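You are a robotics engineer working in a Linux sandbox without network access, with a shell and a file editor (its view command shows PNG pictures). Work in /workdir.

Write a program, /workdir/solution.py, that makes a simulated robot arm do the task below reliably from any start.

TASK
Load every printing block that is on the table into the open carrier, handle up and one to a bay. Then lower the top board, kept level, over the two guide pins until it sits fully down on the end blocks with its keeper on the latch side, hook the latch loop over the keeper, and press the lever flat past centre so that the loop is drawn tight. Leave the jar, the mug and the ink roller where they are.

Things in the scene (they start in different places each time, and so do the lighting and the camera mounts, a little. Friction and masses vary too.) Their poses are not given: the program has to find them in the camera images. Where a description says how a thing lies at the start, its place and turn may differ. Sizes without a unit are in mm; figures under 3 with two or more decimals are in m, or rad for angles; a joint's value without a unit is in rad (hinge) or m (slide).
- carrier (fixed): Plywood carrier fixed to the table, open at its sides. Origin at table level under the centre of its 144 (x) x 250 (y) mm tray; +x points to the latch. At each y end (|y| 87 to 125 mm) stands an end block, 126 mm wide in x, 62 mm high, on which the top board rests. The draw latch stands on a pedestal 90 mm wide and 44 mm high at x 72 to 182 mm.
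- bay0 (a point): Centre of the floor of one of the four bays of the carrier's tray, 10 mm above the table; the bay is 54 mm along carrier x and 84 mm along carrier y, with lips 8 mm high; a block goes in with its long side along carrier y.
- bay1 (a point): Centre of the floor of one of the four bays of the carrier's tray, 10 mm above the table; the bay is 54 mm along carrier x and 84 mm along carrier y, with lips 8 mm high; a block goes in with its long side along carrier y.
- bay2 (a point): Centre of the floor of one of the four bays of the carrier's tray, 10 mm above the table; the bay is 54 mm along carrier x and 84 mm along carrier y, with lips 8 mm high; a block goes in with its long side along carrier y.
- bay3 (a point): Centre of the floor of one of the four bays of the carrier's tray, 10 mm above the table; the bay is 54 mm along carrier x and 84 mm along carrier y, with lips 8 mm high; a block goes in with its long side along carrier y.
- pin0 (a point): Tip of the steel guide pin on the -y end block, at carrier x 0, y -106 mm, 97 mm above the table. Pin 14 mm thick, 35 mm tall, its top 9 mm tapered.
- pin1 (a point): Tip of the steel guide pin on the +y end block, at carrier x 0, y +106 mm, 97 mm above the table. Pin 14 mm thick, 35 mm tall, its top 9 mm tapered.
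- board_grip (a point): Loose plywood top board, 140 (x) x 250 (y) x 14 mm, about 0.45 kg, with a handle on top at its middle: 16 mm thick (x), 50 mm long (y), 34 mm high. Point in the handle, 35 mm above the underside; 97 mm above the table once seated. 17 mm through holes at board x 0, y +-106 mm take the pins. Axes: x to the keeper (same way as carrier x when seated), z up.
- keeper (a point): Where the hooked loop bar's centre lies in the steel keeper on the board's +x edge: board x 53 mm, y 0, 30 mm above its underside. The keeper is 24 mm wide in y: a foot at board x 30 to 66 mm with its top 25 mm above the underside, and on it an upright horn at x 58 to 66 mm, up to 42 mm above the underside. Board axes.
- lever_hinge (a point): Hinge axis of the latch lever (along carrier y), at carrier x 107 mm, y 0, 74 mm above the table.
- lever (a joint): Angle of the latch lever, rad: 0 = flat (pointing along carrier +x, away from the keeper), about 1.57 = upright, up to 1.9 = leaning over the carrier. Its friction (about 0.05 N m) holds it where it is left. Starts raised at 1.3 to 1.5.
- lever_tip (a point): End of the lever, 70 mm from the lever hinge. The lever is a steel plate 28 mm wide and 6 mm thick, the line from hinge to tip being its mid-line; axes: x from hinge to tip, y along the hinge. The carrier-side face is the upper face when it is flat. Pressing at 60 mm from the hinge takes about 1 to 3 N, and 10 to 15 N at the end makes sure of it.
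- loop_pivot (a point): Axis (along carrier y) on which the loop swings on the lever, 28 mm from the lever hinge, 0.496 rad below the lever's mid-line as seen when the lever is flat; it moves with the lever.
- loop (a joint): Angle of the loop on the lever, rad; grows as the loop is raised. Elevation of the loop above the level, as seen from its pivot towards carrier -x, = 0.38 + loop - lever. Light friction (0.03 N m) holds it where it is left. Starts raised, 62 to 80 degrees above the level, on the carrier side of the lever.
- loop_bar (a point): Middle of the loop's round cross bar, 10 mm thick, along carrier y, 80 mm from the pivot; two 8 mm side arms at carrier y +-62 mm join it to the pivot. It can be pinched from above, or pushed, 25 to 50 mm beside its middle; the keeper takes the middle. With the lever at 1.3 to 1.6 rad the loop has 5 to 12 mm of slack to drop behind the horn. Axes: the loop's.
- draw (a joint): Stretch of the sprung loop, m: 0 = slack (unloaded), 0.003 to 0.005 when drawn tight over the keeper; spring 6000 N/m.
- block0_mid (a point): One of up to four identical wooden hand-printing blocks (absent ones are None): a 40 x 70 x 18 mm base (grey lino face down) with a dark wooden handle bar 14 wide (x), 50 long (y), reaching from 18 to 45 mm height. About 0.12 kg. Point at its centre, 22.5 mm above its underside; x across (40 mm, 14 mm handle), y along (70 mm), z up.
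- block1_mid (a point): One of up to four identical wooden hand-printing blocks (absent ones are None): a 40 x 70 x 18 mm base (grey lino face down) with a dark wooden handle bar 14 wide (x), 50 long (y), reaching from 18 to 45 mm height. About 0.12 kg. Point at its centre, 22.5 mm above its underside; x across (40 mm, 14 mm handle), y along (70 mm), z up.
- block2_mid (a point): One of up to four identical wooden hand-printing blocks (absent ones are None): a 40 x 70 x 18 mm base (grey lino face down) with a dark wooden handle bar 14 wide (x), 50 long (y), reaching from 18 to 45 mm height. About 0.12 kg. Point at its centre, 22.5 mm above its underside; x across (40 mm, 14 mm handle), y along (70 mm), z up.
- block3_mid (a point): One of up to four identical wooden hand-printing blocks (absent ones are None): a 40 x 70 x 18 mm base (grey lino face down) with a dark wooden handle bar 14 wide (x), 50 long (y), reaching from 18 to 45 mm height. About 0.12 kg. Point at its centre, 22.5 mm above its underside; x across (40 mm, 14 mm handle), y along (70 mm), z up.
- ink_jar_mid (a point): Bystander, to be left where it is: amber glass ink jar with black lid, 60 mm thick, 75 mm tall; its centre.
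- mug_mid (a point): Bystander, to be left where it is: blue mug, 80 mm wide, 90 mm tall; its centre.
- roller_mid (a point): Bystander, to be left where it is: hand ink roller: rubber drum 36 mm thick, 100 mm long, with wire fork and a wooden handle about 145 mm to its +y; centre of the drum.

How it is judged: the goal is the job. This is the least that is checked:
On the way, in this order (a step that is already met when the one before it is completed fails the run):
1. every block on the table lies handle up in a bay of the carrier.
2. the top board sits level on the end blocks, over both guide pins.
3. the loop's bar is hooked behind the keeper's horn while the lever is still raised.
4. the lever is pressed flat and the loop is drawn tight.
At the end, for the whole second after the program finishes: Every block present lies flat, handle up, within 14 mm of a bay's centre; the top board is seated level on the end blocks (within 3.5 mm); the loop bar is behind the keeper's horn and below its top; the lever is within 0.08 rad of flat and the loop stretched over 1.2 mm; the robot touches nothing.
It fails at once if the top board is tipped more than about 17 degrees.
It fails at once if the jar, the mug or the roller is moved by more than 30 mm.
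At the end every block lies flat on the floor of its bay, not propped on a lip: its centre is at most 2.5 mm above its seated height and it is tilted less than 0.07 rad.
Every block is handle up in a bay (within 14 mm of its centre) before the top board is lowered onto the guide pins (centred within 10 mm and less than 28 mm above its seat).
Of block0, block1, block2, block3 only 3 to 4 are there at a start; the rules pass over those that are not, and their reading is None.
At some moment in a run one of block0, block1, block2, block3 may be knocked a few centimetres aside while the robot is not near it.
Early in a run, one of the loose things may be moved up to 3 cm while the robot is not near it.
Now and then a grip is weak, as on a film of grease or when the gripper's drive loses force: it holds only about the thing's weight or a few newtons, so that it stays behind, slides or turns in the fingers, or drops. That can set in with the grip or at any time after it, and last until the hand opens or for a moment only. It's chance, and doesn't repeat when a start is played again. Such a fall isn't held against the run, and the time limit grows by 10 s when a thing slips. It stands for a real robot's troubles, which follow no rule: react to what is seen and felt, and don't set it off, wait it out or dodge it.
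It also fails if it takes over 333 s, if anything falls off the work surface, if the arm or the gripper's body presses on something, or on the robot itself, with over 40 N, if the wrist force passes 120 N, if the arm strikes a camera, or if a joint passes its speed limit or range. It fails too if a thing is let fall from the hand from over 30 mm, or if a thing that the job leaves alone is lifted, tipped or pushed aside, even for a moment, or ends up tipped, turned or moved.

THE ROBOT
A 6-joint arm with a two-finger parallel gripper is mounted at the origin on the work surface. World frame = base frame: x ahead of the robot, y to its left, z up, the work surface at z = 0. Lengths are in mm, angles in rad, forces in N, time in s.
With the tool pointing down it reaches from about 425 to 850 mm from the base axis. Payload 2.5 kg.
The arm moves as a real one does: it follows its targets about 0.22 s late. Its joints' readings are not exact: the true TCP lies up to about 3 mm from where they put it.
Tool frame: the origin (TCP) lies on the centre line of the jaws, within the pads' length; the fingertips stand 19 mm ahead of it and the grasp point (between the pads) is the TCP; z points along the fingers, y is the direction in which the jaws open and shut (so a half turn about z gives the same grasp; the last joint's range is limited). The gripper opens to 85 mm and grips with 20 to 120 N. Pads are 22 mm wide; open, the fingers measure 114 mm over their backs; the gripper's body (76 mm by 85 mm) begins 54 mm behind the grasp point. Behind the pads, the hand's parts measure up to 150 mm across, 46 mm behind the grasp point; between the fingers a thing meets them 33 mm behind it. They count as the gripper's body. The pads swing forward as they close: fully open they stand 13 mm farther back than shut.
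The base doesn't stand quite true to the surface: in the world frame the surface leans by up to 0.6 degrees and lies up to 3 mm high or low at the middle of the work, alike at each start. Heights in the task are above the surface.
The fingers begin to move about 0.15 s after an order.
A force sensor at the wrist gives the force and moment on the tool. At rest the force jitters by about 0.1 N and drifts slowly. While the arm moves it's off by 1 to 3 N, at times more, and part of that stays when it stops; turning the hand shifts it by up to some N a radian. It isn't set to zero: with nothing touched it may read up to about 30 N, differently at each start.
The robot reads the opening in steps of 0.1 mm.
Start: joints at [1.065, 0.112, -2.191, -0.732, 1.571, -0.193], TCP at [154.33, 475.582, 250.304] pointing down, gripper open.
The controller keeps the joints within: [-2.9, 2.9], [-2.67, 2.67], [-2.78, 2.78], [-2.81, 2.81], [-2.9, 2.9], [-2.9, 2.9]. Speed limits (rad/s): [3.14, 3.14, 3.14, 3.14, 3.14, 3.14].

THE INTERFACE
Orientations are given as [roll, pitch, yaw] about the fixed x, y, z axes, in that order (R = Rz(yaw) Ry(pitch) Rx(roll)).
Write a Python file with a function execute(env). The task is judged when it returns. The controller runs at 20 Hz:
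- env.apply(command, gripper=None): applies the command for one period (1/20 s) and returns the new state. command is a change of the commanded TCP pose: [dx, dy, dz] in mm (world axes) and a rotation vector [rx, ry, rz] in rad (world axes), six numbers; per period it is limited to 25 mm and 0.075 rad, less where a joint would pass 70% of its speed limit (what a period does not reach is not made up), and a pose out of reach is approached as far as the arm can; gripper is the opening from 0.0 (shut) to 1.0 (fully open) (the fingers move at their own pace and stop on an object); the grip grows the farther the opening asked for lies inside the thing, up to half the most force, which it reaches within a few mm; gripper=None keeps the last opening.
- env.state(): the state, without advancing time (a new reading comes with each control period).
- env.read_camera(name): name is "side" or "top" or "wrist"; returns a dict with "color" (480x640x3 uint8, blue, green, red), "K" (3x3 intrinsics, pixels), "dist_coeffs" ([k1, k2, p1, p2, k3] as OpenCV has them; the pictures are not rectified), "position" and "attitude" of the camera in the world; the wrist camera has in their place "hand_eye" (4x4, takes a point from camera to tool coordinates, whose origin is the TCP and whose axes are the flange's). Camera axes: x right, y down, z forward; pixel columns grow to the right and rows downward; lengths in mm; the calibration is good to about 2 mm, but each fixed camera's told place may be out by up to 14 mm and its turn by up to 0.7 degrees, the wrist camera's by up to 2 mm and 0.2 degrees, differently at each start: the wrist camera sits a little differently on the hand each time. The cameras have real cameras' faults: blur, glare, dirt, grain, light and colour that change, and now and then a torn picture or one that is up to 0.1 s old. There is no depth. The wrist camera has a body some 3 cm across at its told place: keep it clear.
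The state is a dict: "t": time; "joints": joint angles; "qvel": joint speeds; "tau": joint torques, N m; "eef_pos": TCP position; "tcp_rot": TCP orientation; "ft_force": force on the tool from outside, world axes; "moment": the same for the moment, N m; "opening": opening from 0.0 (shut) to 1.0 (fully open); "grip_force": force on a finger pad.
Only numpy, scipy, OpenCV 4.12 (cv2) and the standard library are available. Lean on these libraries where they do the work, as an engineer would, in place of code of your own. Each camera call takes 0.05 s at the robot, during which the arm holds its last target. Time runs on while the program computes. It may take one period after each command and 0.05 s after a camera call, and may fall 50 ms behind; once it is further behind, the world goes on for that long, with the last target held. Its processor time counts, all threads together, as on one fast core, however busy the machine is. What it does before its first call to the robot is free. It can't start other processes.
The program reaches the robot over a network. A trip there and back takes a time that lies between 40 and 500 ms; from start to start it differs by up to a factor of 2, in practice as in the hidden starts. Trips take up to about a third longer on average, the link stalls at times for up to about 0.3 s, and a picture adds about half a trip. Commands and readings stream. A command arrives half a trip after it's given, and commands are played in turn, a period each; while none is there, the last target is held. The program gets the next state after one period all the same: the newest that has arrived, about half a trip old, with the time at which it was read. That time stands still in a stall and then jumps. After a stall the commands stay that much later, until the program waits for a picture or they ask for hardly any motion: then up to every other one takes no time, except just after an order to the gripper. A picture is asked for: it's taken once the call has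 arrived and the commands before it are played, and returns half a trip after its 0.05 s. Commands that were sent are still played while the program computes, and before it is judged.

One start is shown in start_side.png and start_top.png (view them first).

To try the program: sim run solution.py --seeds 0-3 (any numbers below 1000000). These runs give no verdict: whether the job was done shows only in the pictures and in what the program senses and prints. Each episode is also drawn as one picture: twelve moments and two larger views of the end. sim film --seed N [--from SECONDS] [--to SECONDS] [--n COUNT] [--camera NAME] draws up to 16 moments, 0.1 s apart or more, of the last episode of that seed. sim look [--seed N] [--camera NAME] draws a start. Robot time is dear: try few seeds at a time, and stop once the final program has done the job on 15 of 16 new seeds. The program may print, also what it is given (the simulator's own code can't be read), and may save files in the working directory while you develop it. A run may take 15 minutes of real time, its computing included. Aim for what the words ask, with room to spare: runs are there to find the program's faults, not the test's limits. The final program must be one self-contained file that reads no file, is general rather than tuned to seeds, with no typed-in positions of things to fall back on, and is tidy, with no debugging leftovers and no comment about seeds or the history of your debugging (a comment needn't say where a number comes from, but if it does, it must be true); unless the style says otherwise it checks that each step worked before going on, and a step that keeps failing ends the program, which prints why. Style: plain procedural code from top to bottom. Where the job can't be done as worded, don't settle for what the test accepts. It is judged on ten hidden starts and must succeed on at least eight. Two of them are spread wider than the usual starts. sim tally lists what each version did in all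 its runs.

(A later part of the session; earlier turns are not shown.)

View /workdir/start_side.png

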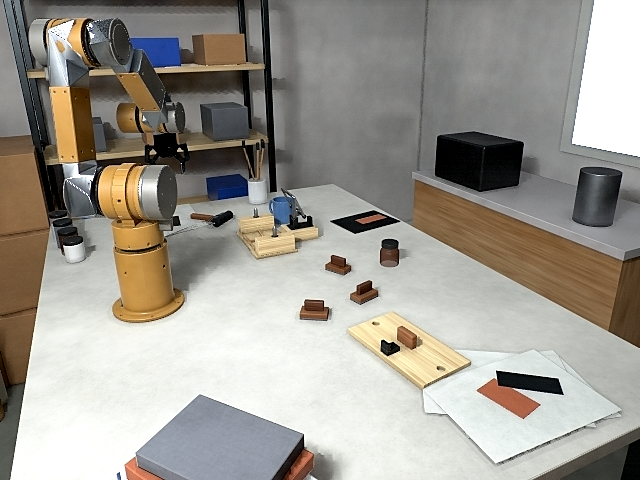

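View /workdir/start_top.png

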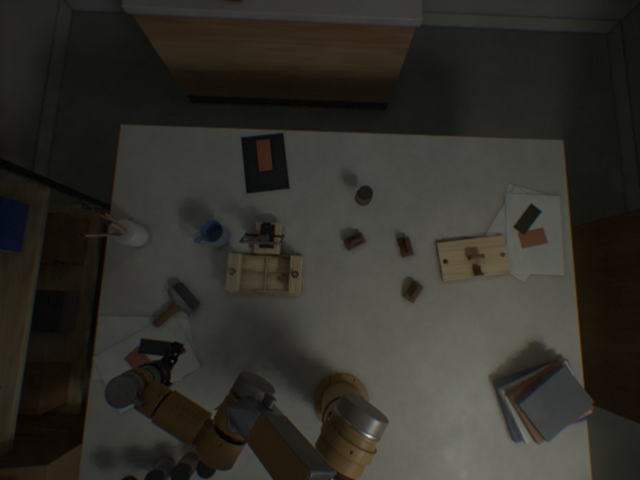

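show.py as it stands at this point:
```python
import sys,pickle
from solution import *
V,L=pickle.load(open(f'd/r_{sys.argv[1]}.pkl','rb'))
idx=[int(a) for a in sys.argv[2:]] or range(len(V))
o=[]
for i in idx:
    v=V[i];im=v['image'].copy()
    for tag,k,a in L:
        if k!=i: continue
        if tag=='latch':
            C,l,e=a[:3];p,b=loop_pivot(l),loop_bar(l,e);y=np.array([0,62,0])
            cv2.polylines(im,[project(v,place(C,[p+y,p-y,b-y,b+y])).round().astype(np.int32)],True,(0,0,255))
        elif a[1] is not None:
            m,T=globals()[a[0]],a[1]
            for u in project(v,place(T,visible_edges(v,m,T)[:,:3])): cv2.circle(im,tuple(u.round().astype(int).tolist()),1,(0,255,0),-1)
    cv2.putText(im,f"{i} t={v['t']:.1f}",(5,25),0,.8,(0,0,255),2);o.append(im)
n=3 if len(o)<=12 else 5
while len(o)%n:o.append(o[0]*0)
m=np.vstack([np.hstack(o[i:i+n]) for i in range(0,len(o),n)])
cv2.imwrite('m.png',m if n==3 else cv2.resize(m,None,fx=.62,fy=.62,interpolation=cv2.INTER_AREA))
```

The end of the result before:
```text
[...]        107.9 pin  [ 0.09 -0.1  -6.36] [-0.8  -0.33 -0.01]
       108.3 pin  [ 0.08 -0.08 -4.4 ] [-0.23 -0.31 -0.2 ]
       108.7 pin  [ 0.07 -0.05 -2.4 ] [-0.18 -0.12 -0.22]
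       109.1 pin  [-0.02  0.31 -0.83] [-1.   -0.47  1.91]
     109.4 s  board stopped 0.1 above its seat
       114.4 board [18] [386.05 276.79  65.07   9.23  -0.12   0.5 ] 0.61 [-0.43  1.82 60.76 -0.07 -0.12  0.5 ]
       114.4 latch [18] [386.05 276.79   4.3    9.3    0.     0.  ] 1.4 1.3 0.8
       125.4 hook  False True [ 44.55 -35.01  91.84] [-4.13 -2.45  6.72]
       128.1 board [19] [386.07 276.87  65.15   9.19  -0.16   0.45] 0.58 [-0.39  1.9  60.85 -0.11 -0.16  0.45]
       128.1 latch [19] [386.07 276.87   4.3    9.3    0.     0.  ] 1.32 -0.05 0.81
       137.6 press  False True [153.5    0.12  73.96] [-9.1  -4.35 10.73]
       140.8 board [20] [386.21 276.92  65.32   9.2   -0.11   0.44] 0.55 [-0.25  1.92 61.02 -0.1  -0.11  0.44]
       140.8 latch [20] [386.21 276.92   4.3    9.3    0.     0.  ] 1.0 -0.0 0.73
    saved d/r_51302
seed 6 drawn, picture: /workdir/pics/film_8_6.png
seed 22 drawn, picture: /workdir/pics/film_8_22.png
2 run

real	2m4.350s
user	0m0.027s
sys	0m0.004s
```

```bash
cd /workdir; python3 show.py 85788 9 10 11 12 13 14 8 19 21 22 23 24
```

View /workdir/m.png

View /workdir/pics/film_8_6.png

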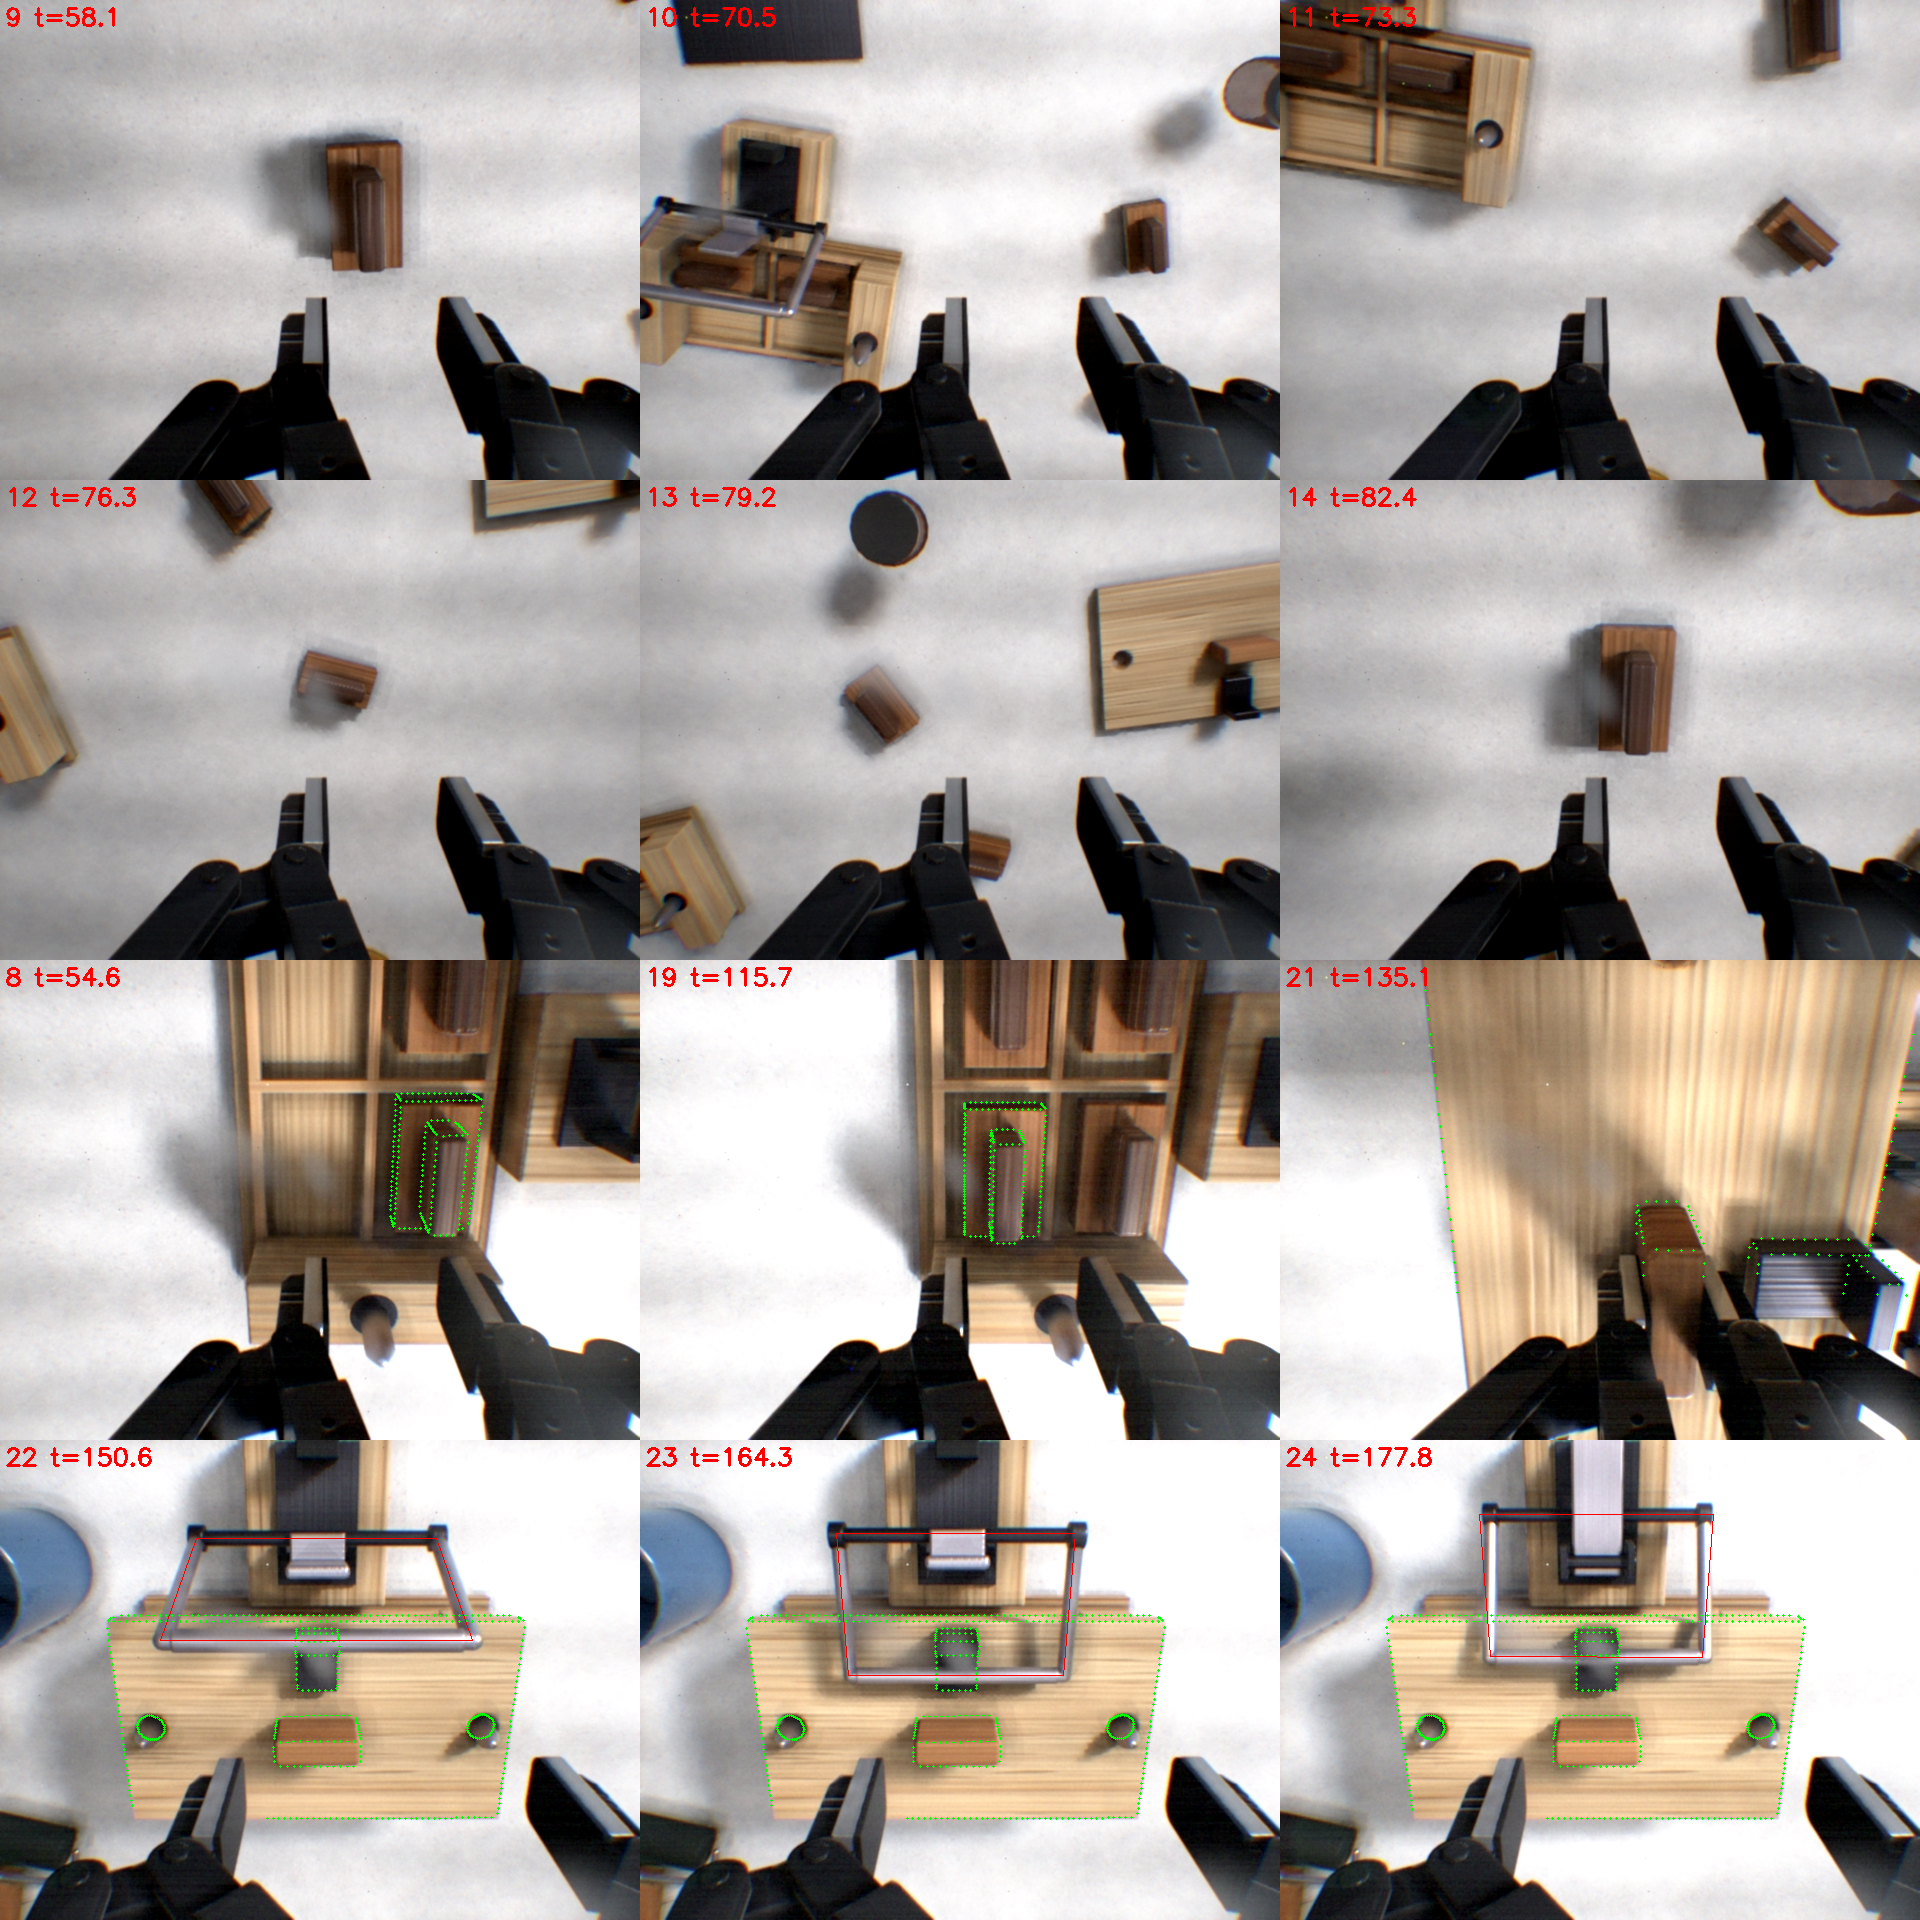

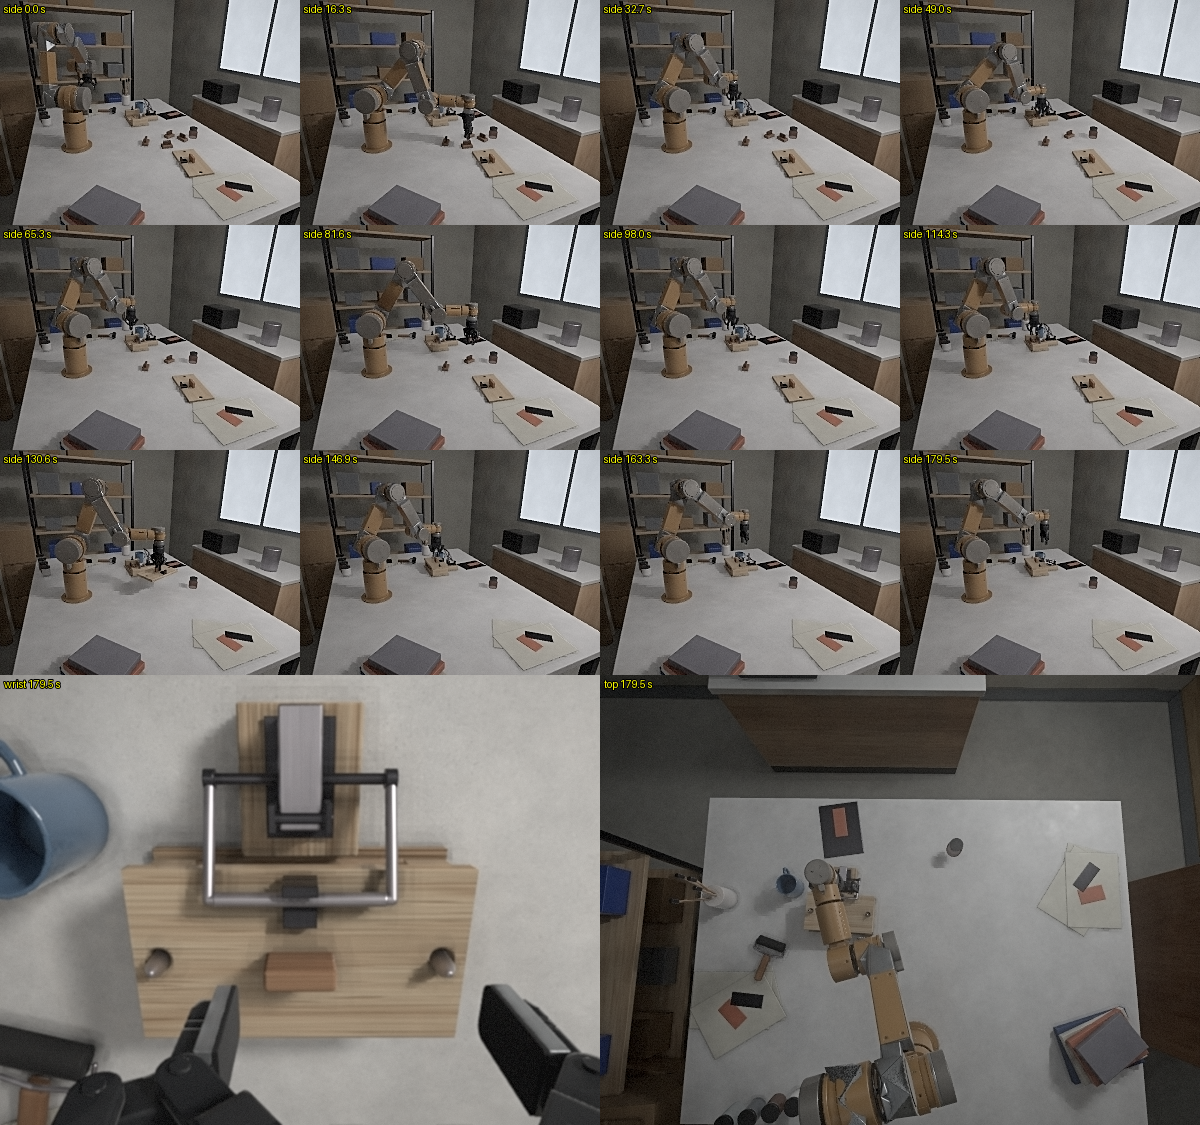

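```bash
cd /workdir; cat > st.py <<'E'
import sys,pickle,numpy as np
np.set_printoptions(precision=1,suppress=True,linewidth=200)
S=pickle.load(open(f'd/r_{sys.argv[1]}.s','rb'));f0=S[0][0]['ft_force']
k=int(sys.argv[4]) if len(sys.argv)>4 else 2
for i,(s,T,g) in enumerate(S):
    if float(sys.argv[2])<s['t']<float(sys.argv[3]) and (i%k==0 or g is not None): print('%.2f'%s['t'],s['eef_pos'],T[:3,3],s['ft_force']-f0,'%.1f %.1f'%(s['opening']*85,s['grip_force']),g if g is not None else '')
E
python3 st.py 85788 59.5 64 3; echo;python3 st.py 85788 144.8 147 2; echo; python3 st.py 85788 169 176 3; echo; python3 st.py 85788 154 162.5 4
```

```text
59.63 [ 415.4 -128.1   70.5] [ 415.1 -127.1   48.2] [ 0.1  0.1 -0.7] 36.0 0.0 
59.80 [ 415.4 -128.1   59.2] [ 415.1 -127.1   48.2] [ 0.5 -0.  -0.4] 36.0 0.0 
59.92 [ 415.3 -127.9   52.9] [ 415.1 -127.1   48.2] [-0.6  0.  -0. ] 36.0 0.0 
60.08 [ 415.2 -127.4   49.2] [ 415.1 -127.1   48.2] [0.1 0.2 0.3] 36.0 0.0 
60.24 [ 415.3 -127.3   48.7] [ 415.1 -127.1   48.2] [0.  0.4 0.4] 36.0 0.0 
60.40 [ 415.3 -127.2   48.5] [ 415.1 -127.1   48.2] [0.  0.2 0.1] 36.0 0.0 
60.52 [ 415.3 -127.2   48.4] [ 415.1 -127.1   48.2] [ 0.1  0.4 -0. ] 36.0 0.0 
60.62 [ 415.3 -127.1   48.3] [ 415.1 -127.1   48.2] [-0.   0.3  0.2] 36.0 0.0 0.0
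60.69 [ 415.3 -127.1   48.3] [ 415.1 -127.1   48.2] [-0.   0.3  0. ] 36.0 0.0 
60.80 [ 415.2 -127.1   48.2] [ 415.1 -127.1   48.2] [0.  0.4 0.1] 36.0 0.0 
60.98 [ 415.2 -127.1   48.2] [ 415.1 -127.1   48.2] [-0.   0.5  0.1] 36.0 0.0 
61.12 [ 415.2 -127.1   48.2] [ 415.1 -127.1   48.2] [0.  0.4 0.1] 30.1 0.0 
61.29 [ 415.4 -127.2   48.4] [ 415.1 -127.1   48.2] [0.4 0.2 2.7] 12.5 62.3 
61.43 [ 415.4 -127.2   48.4] [ 415.1 -127.1   48.2] [-0.   0.2  1.1] 12.5 62.0 
61.57 [ 415.3 -127.1   48.3] [ 415.1 -127.1   49.2] [-0.2  0.3  0.1] 13.9 4.9 
61.74 [ 415.3 -127.2   48.3] [ 415.1 -127.1   62.7] [-0.4  0.6  0.2] 13.9 4.2 
61.89 [ 415.3 -127.1   48.3] [ 415.1 -127.1   86.5] [-0.4  0.5  0.4] 13.9 4.2 
62.04 [ 415.1 -127.1   48.6] [ 415.1 -127.1  113.7] [ 0.1  0.1 -0.6] 13.9 4.2 
62.17 [ 414.6 -126.8   55. ] [ 415.1 -127.1  137.5] [ 0.1 -0.6 -1.3] 13.9 3.4 
62.32 [ 414.9 -126.9   71.2] [ 415.1 -127.1  151. ] [ 0.1  0.5 -0.8] 9.7 0.0 
62.49 [ 415.4 -127.3   99.6] [ 415.4 -125.   152. ] [-0.1 -0.6 -0.3] 0.0 0.0 
62.61 [ 414.7 -126.8  118.7] [ 416.6 -114.4  152. ] [ 0.2 -0.2 -0.7] 0.0 0.0 
62.75 [ 414.7 -126.8  138.1] [418.8 -96.  152. ] [1.1 0.1 0.5] 0.0 0.0 
62.93 [ 414.4 -125.3  149. ] [421.7 -71.  152. ] [-0.4 -0.2  0.3] 0.0 0.0 
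63.09 [ 415.7 -118.5  150.9] [425.3 -40.4 152. ] [-0.1 -0.3 -0. ] 0.0 0.0 
63.23 [ 417.8 -106.2  151.6] [429.4  -5.6 152. ] [-0.4 -0.1 -0.5] 0.0 0.0 
63.38 [419.9 -83.9 151.2] [433.8  32.3 152. ] [1.3 0.5 0.3] 0.0 0.0 
63.51 [422.7 -61.7 151.2] [438.5  72.2 152. ] [-1.2 -0.2 -0.2] 0.0 0.0 
63.69 [426.9 -22.9 151.4] [443.2 112.9 152. ] [ 0.8 -0.5 -0.5] 0.0 0.0 
63.84 [431.8  12.8 152.3] [448.  153.2 152. ] [-0.5 -0.5 -0.3] 0.0 0.0 
63.99 [436.3  51.2 152.3] [452.5 192.  152. ] [ 0.9 -0.7 -0.8] 0.0 0.0 

144.88 [496.8 280.9 108.8] [496.7 280.9 105.9] [-0.5  0.8 -2.8] 14.8 61.2 
144.98 [496.9 281.  108.5] [496.7 280.9 105.4] [-1.3  0.6 -1.6] 14.8 61.4 
145.07 [497.  281.  108.3] [496.7 280.9 104.9] [-2.6  0.4  0.5] 14.8 61.7 
145.18 [497.2 281.2 108.1] [496.7 280.9 104.4] [-5.7 -0.4  4.9] 14.8 62.3 
145.25 [497.2 281.2 108. ] [496.8 281.  103.9] [-8.4 -1.2  8.4] 14.8 62.8 
145.38 [497.2 281.3 107.8] [497.2 281.3 107.9] [-13.5  -3.2  14.5] 14.8 63.6 
145.43 [497.2 281.4 107.7] [497.2 281.3 107.9] [-15.7  -3.7  16.6] 14.8 63.9 28.0
145.47 [497.2 281.4 107.7] [497.2 281.3 107.9] [-17.6  -4.3  18.9] 14.8 64.3 
145.57 [497.2 281.5 107.5] [497.2 281.3 107.9] [-22.   -5.9  23.4] 14.8 64.9 
145.68 [497.2 281.6 107.4] [497.2 281.3 107.9] [-26.7  -7.1  28.6] 14.8 65.7 
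145.75 [497.2 281.7 107.3] [497.2 281.3 107.9] [-30.5  -8.2  32.5] 14.8 66.3 
145.88 [497.2 281.7 107.3] [497.2 281.3 107.9] [-22.7  -5.   21.5] 14.8 64.7 
145.97 [497.3 280.6 106.4] [497.2 281.3 107.9] [-1.4 -1.3 -0.8] 26.6 0.0 
146.07 [497.1 281.  106.7] [497.2 281.3 114.2] [-0.5 -0.1 -0.3] 27.9 0.0 
146.15 [497.  281.1 106.9] [497.2 281.3 130.7] [0.2 0.2 0.6] 27.9 0.0 
146.18 [497.  281.2 107.1] [497.2 281.3 153.7] [-0.3  0.5  0.1] 27.9 0.0 
146.18 [497.  281.2 107.1] [497.2 281.3 179.4] [-0.3  0.5  0.1] 27.9 0.0 
146.43 [497.2 281.  107.7] [497.2 281.3 204.2] [-0.3  0.5  0.2] 27.9 0.0 
146.58 [497.2 281.1 111. ] [497.2 281.3 224.4] [0.2 0.8 0.3] 27.9 0.0 
146.68 [497.3 281.1 113.4] [497.2 281.3 236.2] [-0.1  1.  -0. ] 27.9 0.0 
146.78 [496.1 280.8 120.8] [497.2 281.3 237.9] [-0.8  0.9 -0.4] 27.9 0.0 85.0
146.88 [496.8 281.1 137.2] [497.6 281.1 237.9] [-0.7  0.2 -1.2] 27.9 0.0 
146.96 [497.2 281.3 153.1] [498.6 280.7 238. ] [-0.3  0.5 -0.9] 27.9 0.0 

169.13 [606.3 275.8 155. ] [621.2 275.  149. ] [-0.9  0.2  0.5] 0.0 0.5 
169.29 [610.7 275.6 153.7] [624.8 274.8 146.6] [-0.8 -0.7  0.2] 0.0 0.5 
169.43 [614.6 275.4 152.2] [628.3 274.7 144. ] [-0.8  0.   1.1] 0.0 0.5 
169.58 [618.5 275.1 150.4] [631.6 274.5 141.1] [-1.  -0.3  0.9] 0.0 0.5 
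169.73 [622.4 274.9 148.4] [634.6 274.4 138. ] [-0.8 -0.6  0.8] 0.0 0.4 
169.87 [625.5 274.8 146.1] [637.4 274.2 134.7] [-0.4 -0.2  1.3] 0.0 0.4 
169.99 [628.3 274.6 143.9] [639.9 274.1 131.2] [ 0.  -0.2  1.3] 0.0 0.4 
170.19 [632.5 274.4 139.8] [642.2 274.  127.4] [-0.6 -0.4  1.3] 0.0 0.5 
170.33 [635.3 274.3 137. ] [643.8 273.9 124.4] [0.1 0.2 2.1] 0.0 0.9 
170.49 [638.3 274.1 133.5] [644.7 273.9 122.5] [-0.2  0.3  2. ] -0.0 1.1 
170.62 [640.6 274.  130.4] [645.5 273.8 120.5] [0.8 0.2 2.9] -0.0 1.2 
170.80 [643.  273.9 126.3] [646.3 273.8 118.6] [ 1.3 -0.3  3.4] -0.0 1.2 
170.92 [643.8 273.8 124.2] [646.9 273.8 116.6] [ 1.4 -0.2  3.2] -0.0 1.2 
171.03 [644.6 273.8 122.7] [647.5 273.7 114.6] [ 1.4 -0.3  3.1] -0.0 1.1 
171.20 [645.5 273.7 120.3] [648.  273.7 112.6] [ 1.3 -0.3  2.7] -0.0 1.0 
171.38 [646.3 273.7 118. ] [648.5 273.7 110.5] [ 0.8 -0.1  2.3] -0.0 0.9 
171.54 [647.  273.7 116. ] [648.9 273.7 108.5] [1.7 0.2 2.2] -0.0 0.8 
171.69 [647.4 273.6 113.8] [649.  273.7 107.6] [ 1.1 -0.6  1.7] -0.0 0.7 
171.81 [647.8 273.6 112.2] [649.  273.7 107. ] [ 0.9 -0.1  1.6] -0.0 0.6 
171.97 [648.3 273.6 109.9] [649.  273.7 106.4] [ 0.8 -0.1  1.2] -0.0 0.5 
172.14 [648.5 273.6 107.9] [649.  273.7 105.8] [0.2 0.1 1.3] -0.0 0.4 
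172.28 [648.7 273.6 107.2] [649.  273.7 105.2] [ 0.1 -0.3  0.4] 0.0 0.3 
172.43 [648.8 273.6 106.6] [649.  273.7 104.6] [-0.  -0.4  0.8] 0.0 0.3 
172.58 [648.9 273.6 106.1] [649.  273.7 104. ] [ 0.  -0.5  0.2] 0.0 0.2 
172.71 [648.9 273.6 105.7] [649.  273.7 103.4] [ 0.1 -0.6  0.6] 0.0 0.2 
172.89 [649.  273.7 105. ] [649.  273.7 102.8] [ 0.3 -0.3  0.1] 0.0 0.2 
173.04 [649.  273.7 104.5] [649.  273.7 102.2] [ 0.3 -0.3  0.2] 0.0 0.2 
173.19 [648.9 273.7 103.8] [649.  273.7 101.6] [ 0.4 -0.2 -0.1] 0.0 0.1 
173.32 [649.  273.7 103.3] [649.  273.7 101. ] [ 0.2 -0.3  0.2] 0.0 0.1 
173.47 [648.9 273.7 102.7] [649.  273.7 100.4] [ 0.2  0.3 -0.1] 0.0 0.1 
173.47 [648.9 273.7 102.7] [649.  273.7  99.8] [ 0.2  0.3 -0.1] 0.0 0.1 
173.79 [648.9 273.7 101.4] [649.  273.7  99.2] [ 0.4  0.3 -0. ] 0.0 0.0 
173.90 [648.9 273.7 101.1] [649.  273.7  98.6] [-0.  -0.  -0.3] 0.0 0.0 
174.09 [649.  273.8 100.9] [649.  273.7  98. ] [ 0.2 -0.  -0.5] 0.0 0.0 
174.22 [649.  273.8 100.5] [649.  273.7  97.4] [-0.1  0.  -0. ] 0.0 0.0 
174.38 [649.1 273.8 100.1] [649.  273.7  97. ] [-1.3 -0.5  1.8] 0.0 0.9 
174.54 [649.2 273.9 100. ] [649.  273.7  97. ] [-7.1 -2.6  8. ] 0.0 4.1 
174.68 [649.2 273.9  99.9] [649.2 273.9 108.8] [-11.9  -3.9  12.8] 0.0 6.3 
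174.84 [649.3 273.9  99.8] [649.2 273.9 140.8] [-17.2  -5.7  17.6] 0.0 8.8 
174.97 [649.7 274.1  99.9] [649.2 273.9 167.6] [-11.5  -3.7  14.1] 0.0 6.6 
175.06 [649.8 274.1  99.8] [649.2 273.9 170. ] [-13.9  -5.   17.2] 0.0 8.7 85.0
175.11 [649.8 274.1  99.8] [649.2 273.9 172.4] [-14.7  -4.6  17.8] 0.0 9.0 
175.29 [647.6 273.2 104.1] [649.2 273.9 199.2] [ 0.5 -0.9 -2.2] 0.0 0.0 
175.43 [649.2 273.6 130. ] [649.2 273.9 231.2] [-0.5 -0.6  0.8] 0.0 0.0 
175.58 [650.6 274.1 157.2] [647.3 273.5 240. ] [-0.7 -0.6  1.8] 0.0 0.0 
175.73 [648.6 273.5 168. ] [625.2 269.3 240.3] [-0.3 -0.5 -1. ] 14.5 0.0 
175.83 [648.  273.4 179.8] [591.6 263.  240.6] [-0.3 -0.3 -0.5] 29.4 0.0 

154.01 [591.1 241.1 184. ] [578.4 241.8 175.2] [ 0.4 -0.1  0.1] 0.0 0.1 
154.20 [586.4 241.5 181.2] [574.2 242.  171.3] [0.3 0.9 0.6] 0.0 0.1 
154.40 [581.7 241.7 177.9] [575.6 242.  178.4] [ 0.2 -0.2  0.6] 0.0 0.1 
154.61 [577.1 241.9 174.1] [578.1 241.8 190.7] [0.3 0.1 0.1] 0.0 0.1 
154.81 [575.3 242.  174. ] [578.2 241.8 195.1] [ 0.5 -0.2 -0.3] 0.0 0.0 
154.97 [575.8 242.1 180.9] [566.7 242.4 195.1] [-0.5 -0.1 -0.5] 0.0 0.0 
155.21 [578.2 242.6 192.6] [557.9 242.8 195.1] [ 0.3  0.3 -0. ] 0.0 0.0 
155.40 [574.6 241.5 194.9] [557.9 242.8 195.1] [ 1.3 -0.  -0.3] 0.0 0.0 
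155.61 [563.9 242.2 195. ] [557.9 242.8 195.1] [-0.2  0.   0.1] 0.0 0.0 
155.78 [559.4 242.6 195.2] [557.9 242.8 195.1] [ 0.  -0.6 -0. ] 0.0 0.0 
156.00 [558.2 242.7 195. ] [557.9 242.8 195.1] [ 0.2  0.  -0.2] 0.0 0.0 
156.21 [558.  242.8 195. ] [557.9 242.8 194.7] [ 0.2 -0.1 -0.3] 0.0 0.0 
156.37 [557.9 242.8 195. ] [557.9 242.8 189.2] [ 0.2 -0.1 -0.3] 0.0 0.0 
156.58 [557.9 242.8 195.1] [557.9 242.8 185.1] [ 0.3 -0.2 -0.2] 0.0 0.0 
156.79 [558.5 243.  194.4] [555.  243.  181.9] [-0.1  0.1  0.4] 0.0 0.0 
156.98 [557.9 242.8 188.1] [551.3 243.1 177.5] [-0.1 -0.1 -0.3] 0.0 0.0 
157.21 [556.9 242.9 184.5] [547.9 243.3 172.8] [-0.1 -0.3 -0.3] 0.0 0.0 
157.39 [553.9 243.  180.9] [544.9 243.4 167.9] [-1.9 -0.9  1.9] 0.0 0.9 
157.61 [550.1 243.3 175.9] [542.3 243.6 162.8] [-0.7  0.   0.4] 0.0 0.3 
157.80 [547.  243.4 171.3] [540.  243.7 157.5] [-0.3 -0.7  0.2] 0.0 0.1 
157.95 [544.9 243.4 167.6] [538.1 243.8 152.1] [-0.1 -0.4  0.5] 0.0 0.1 
158.22 [541.4 243.6 160.7] [536.6 243.8 146.5] [0.5 0.3 0.2] 0.0 0.0 
158.41 [539.6 243.7 156.1] [535.5 243.9 140.9] [0.2 0.1 0.1] 0.0 0.0 
158.60 [537.9 243.8 151. ] [534.8 243.9 135.1] [ 1.2 -0.2  0.2] 0.0 0.0 
158.80 [536.5 243.9 145.5] [534.5 243.9 129.4] [ 0.2 -0.1  0.6] 0.0 0.0 
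158.98 [535.5 243.9 140.3] [534.5 243.9 127.6] [ 0.2 -0.3 -0.1] 0.0 0.0 
159.19 [534.9 243.9 134.3] [534.5 243.9 126.8] [0.5 0.1 0.5] 0.0 0.0 
159.41 [534.4 243.9 128.9] [534.5 243.9 126. ] [ 0.5  0.3 -0.4] 0.0 0.0 
159.61 [534.6 244.  127.6] [534.5 243.9 125.2] [0.1 0.3 0.3] 0.0 0.0 
159.80 [534.6 243.9 126.6] [534.5 243.9 124.4] [ 0.   0.3 -0.2] 0.0 0.0 
159.97 [534.6 243.9 126. ] [534.5 243.9 123.6] [-0.   0.3  0.1] 0.0 0.0 
160.21 [534.5 243.9 125. ] [534.5 243.9 122.8] [0.2 0.1 0.2] 0.0 0.0 
160.38 [534.5 243.9 124.4] [534.5 243.9 122. ] [-0.1  0.5 -0.1] 0.0 0.0 
160.59 [534.5 243.9 123.5] [534.5 243.9 121.2] [ 0.3  0.2 -0.1] 0.0 0.0 
160.81 [534.5 243.9 122.6] [534.5 243.9 120.4] [ 0.1 -0.2 -0.1] 0.0 0.0 
161.01 [534.5 243.9 121.8] [534.5 243.9 119.6] [ 0.1 -0.1 -0.2] 0.0 0.0 
161.21 [534.5 243.9 121. ] [534.5 243.9 118.8] [-0.6 -0.5 -0.1] 0.0 0.0 
161.41 [534.5 243.9 120.2] [534.5 243.9 118.2] [-0.3 -0.1  0.1] 0.0 0.2 
161.61 [534.7 244.  119.9] [534.6 244.  120. ] [-3.4 -1.5  5.8] 0.0 2.8 
161.82 [535.3 244.  119.8] [534.6 244.  149.2] [-4.4 -2.1  8.8] 0.0 4.3 
162.00 [535.5 244.  119.8] [534.6 244.  187.6] [-4.2 -2.   9.2] 0.0 4.5 
162.11 [534.9 243.9 120.3] [534.6 244.  190. ] [0.2 0.5 0.3] 0.0 0.0 85.0
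162.20 [532.3 243.3 124.7] [538.1 245.9 198. ] [ 0.4 -0.1 -1.9] 0.0 0.0 
162.39 [534.3 243.8 159.1] [553.4 254.5 233. ] [-0.9 -0.8  0.9] 0.0 0.0
```

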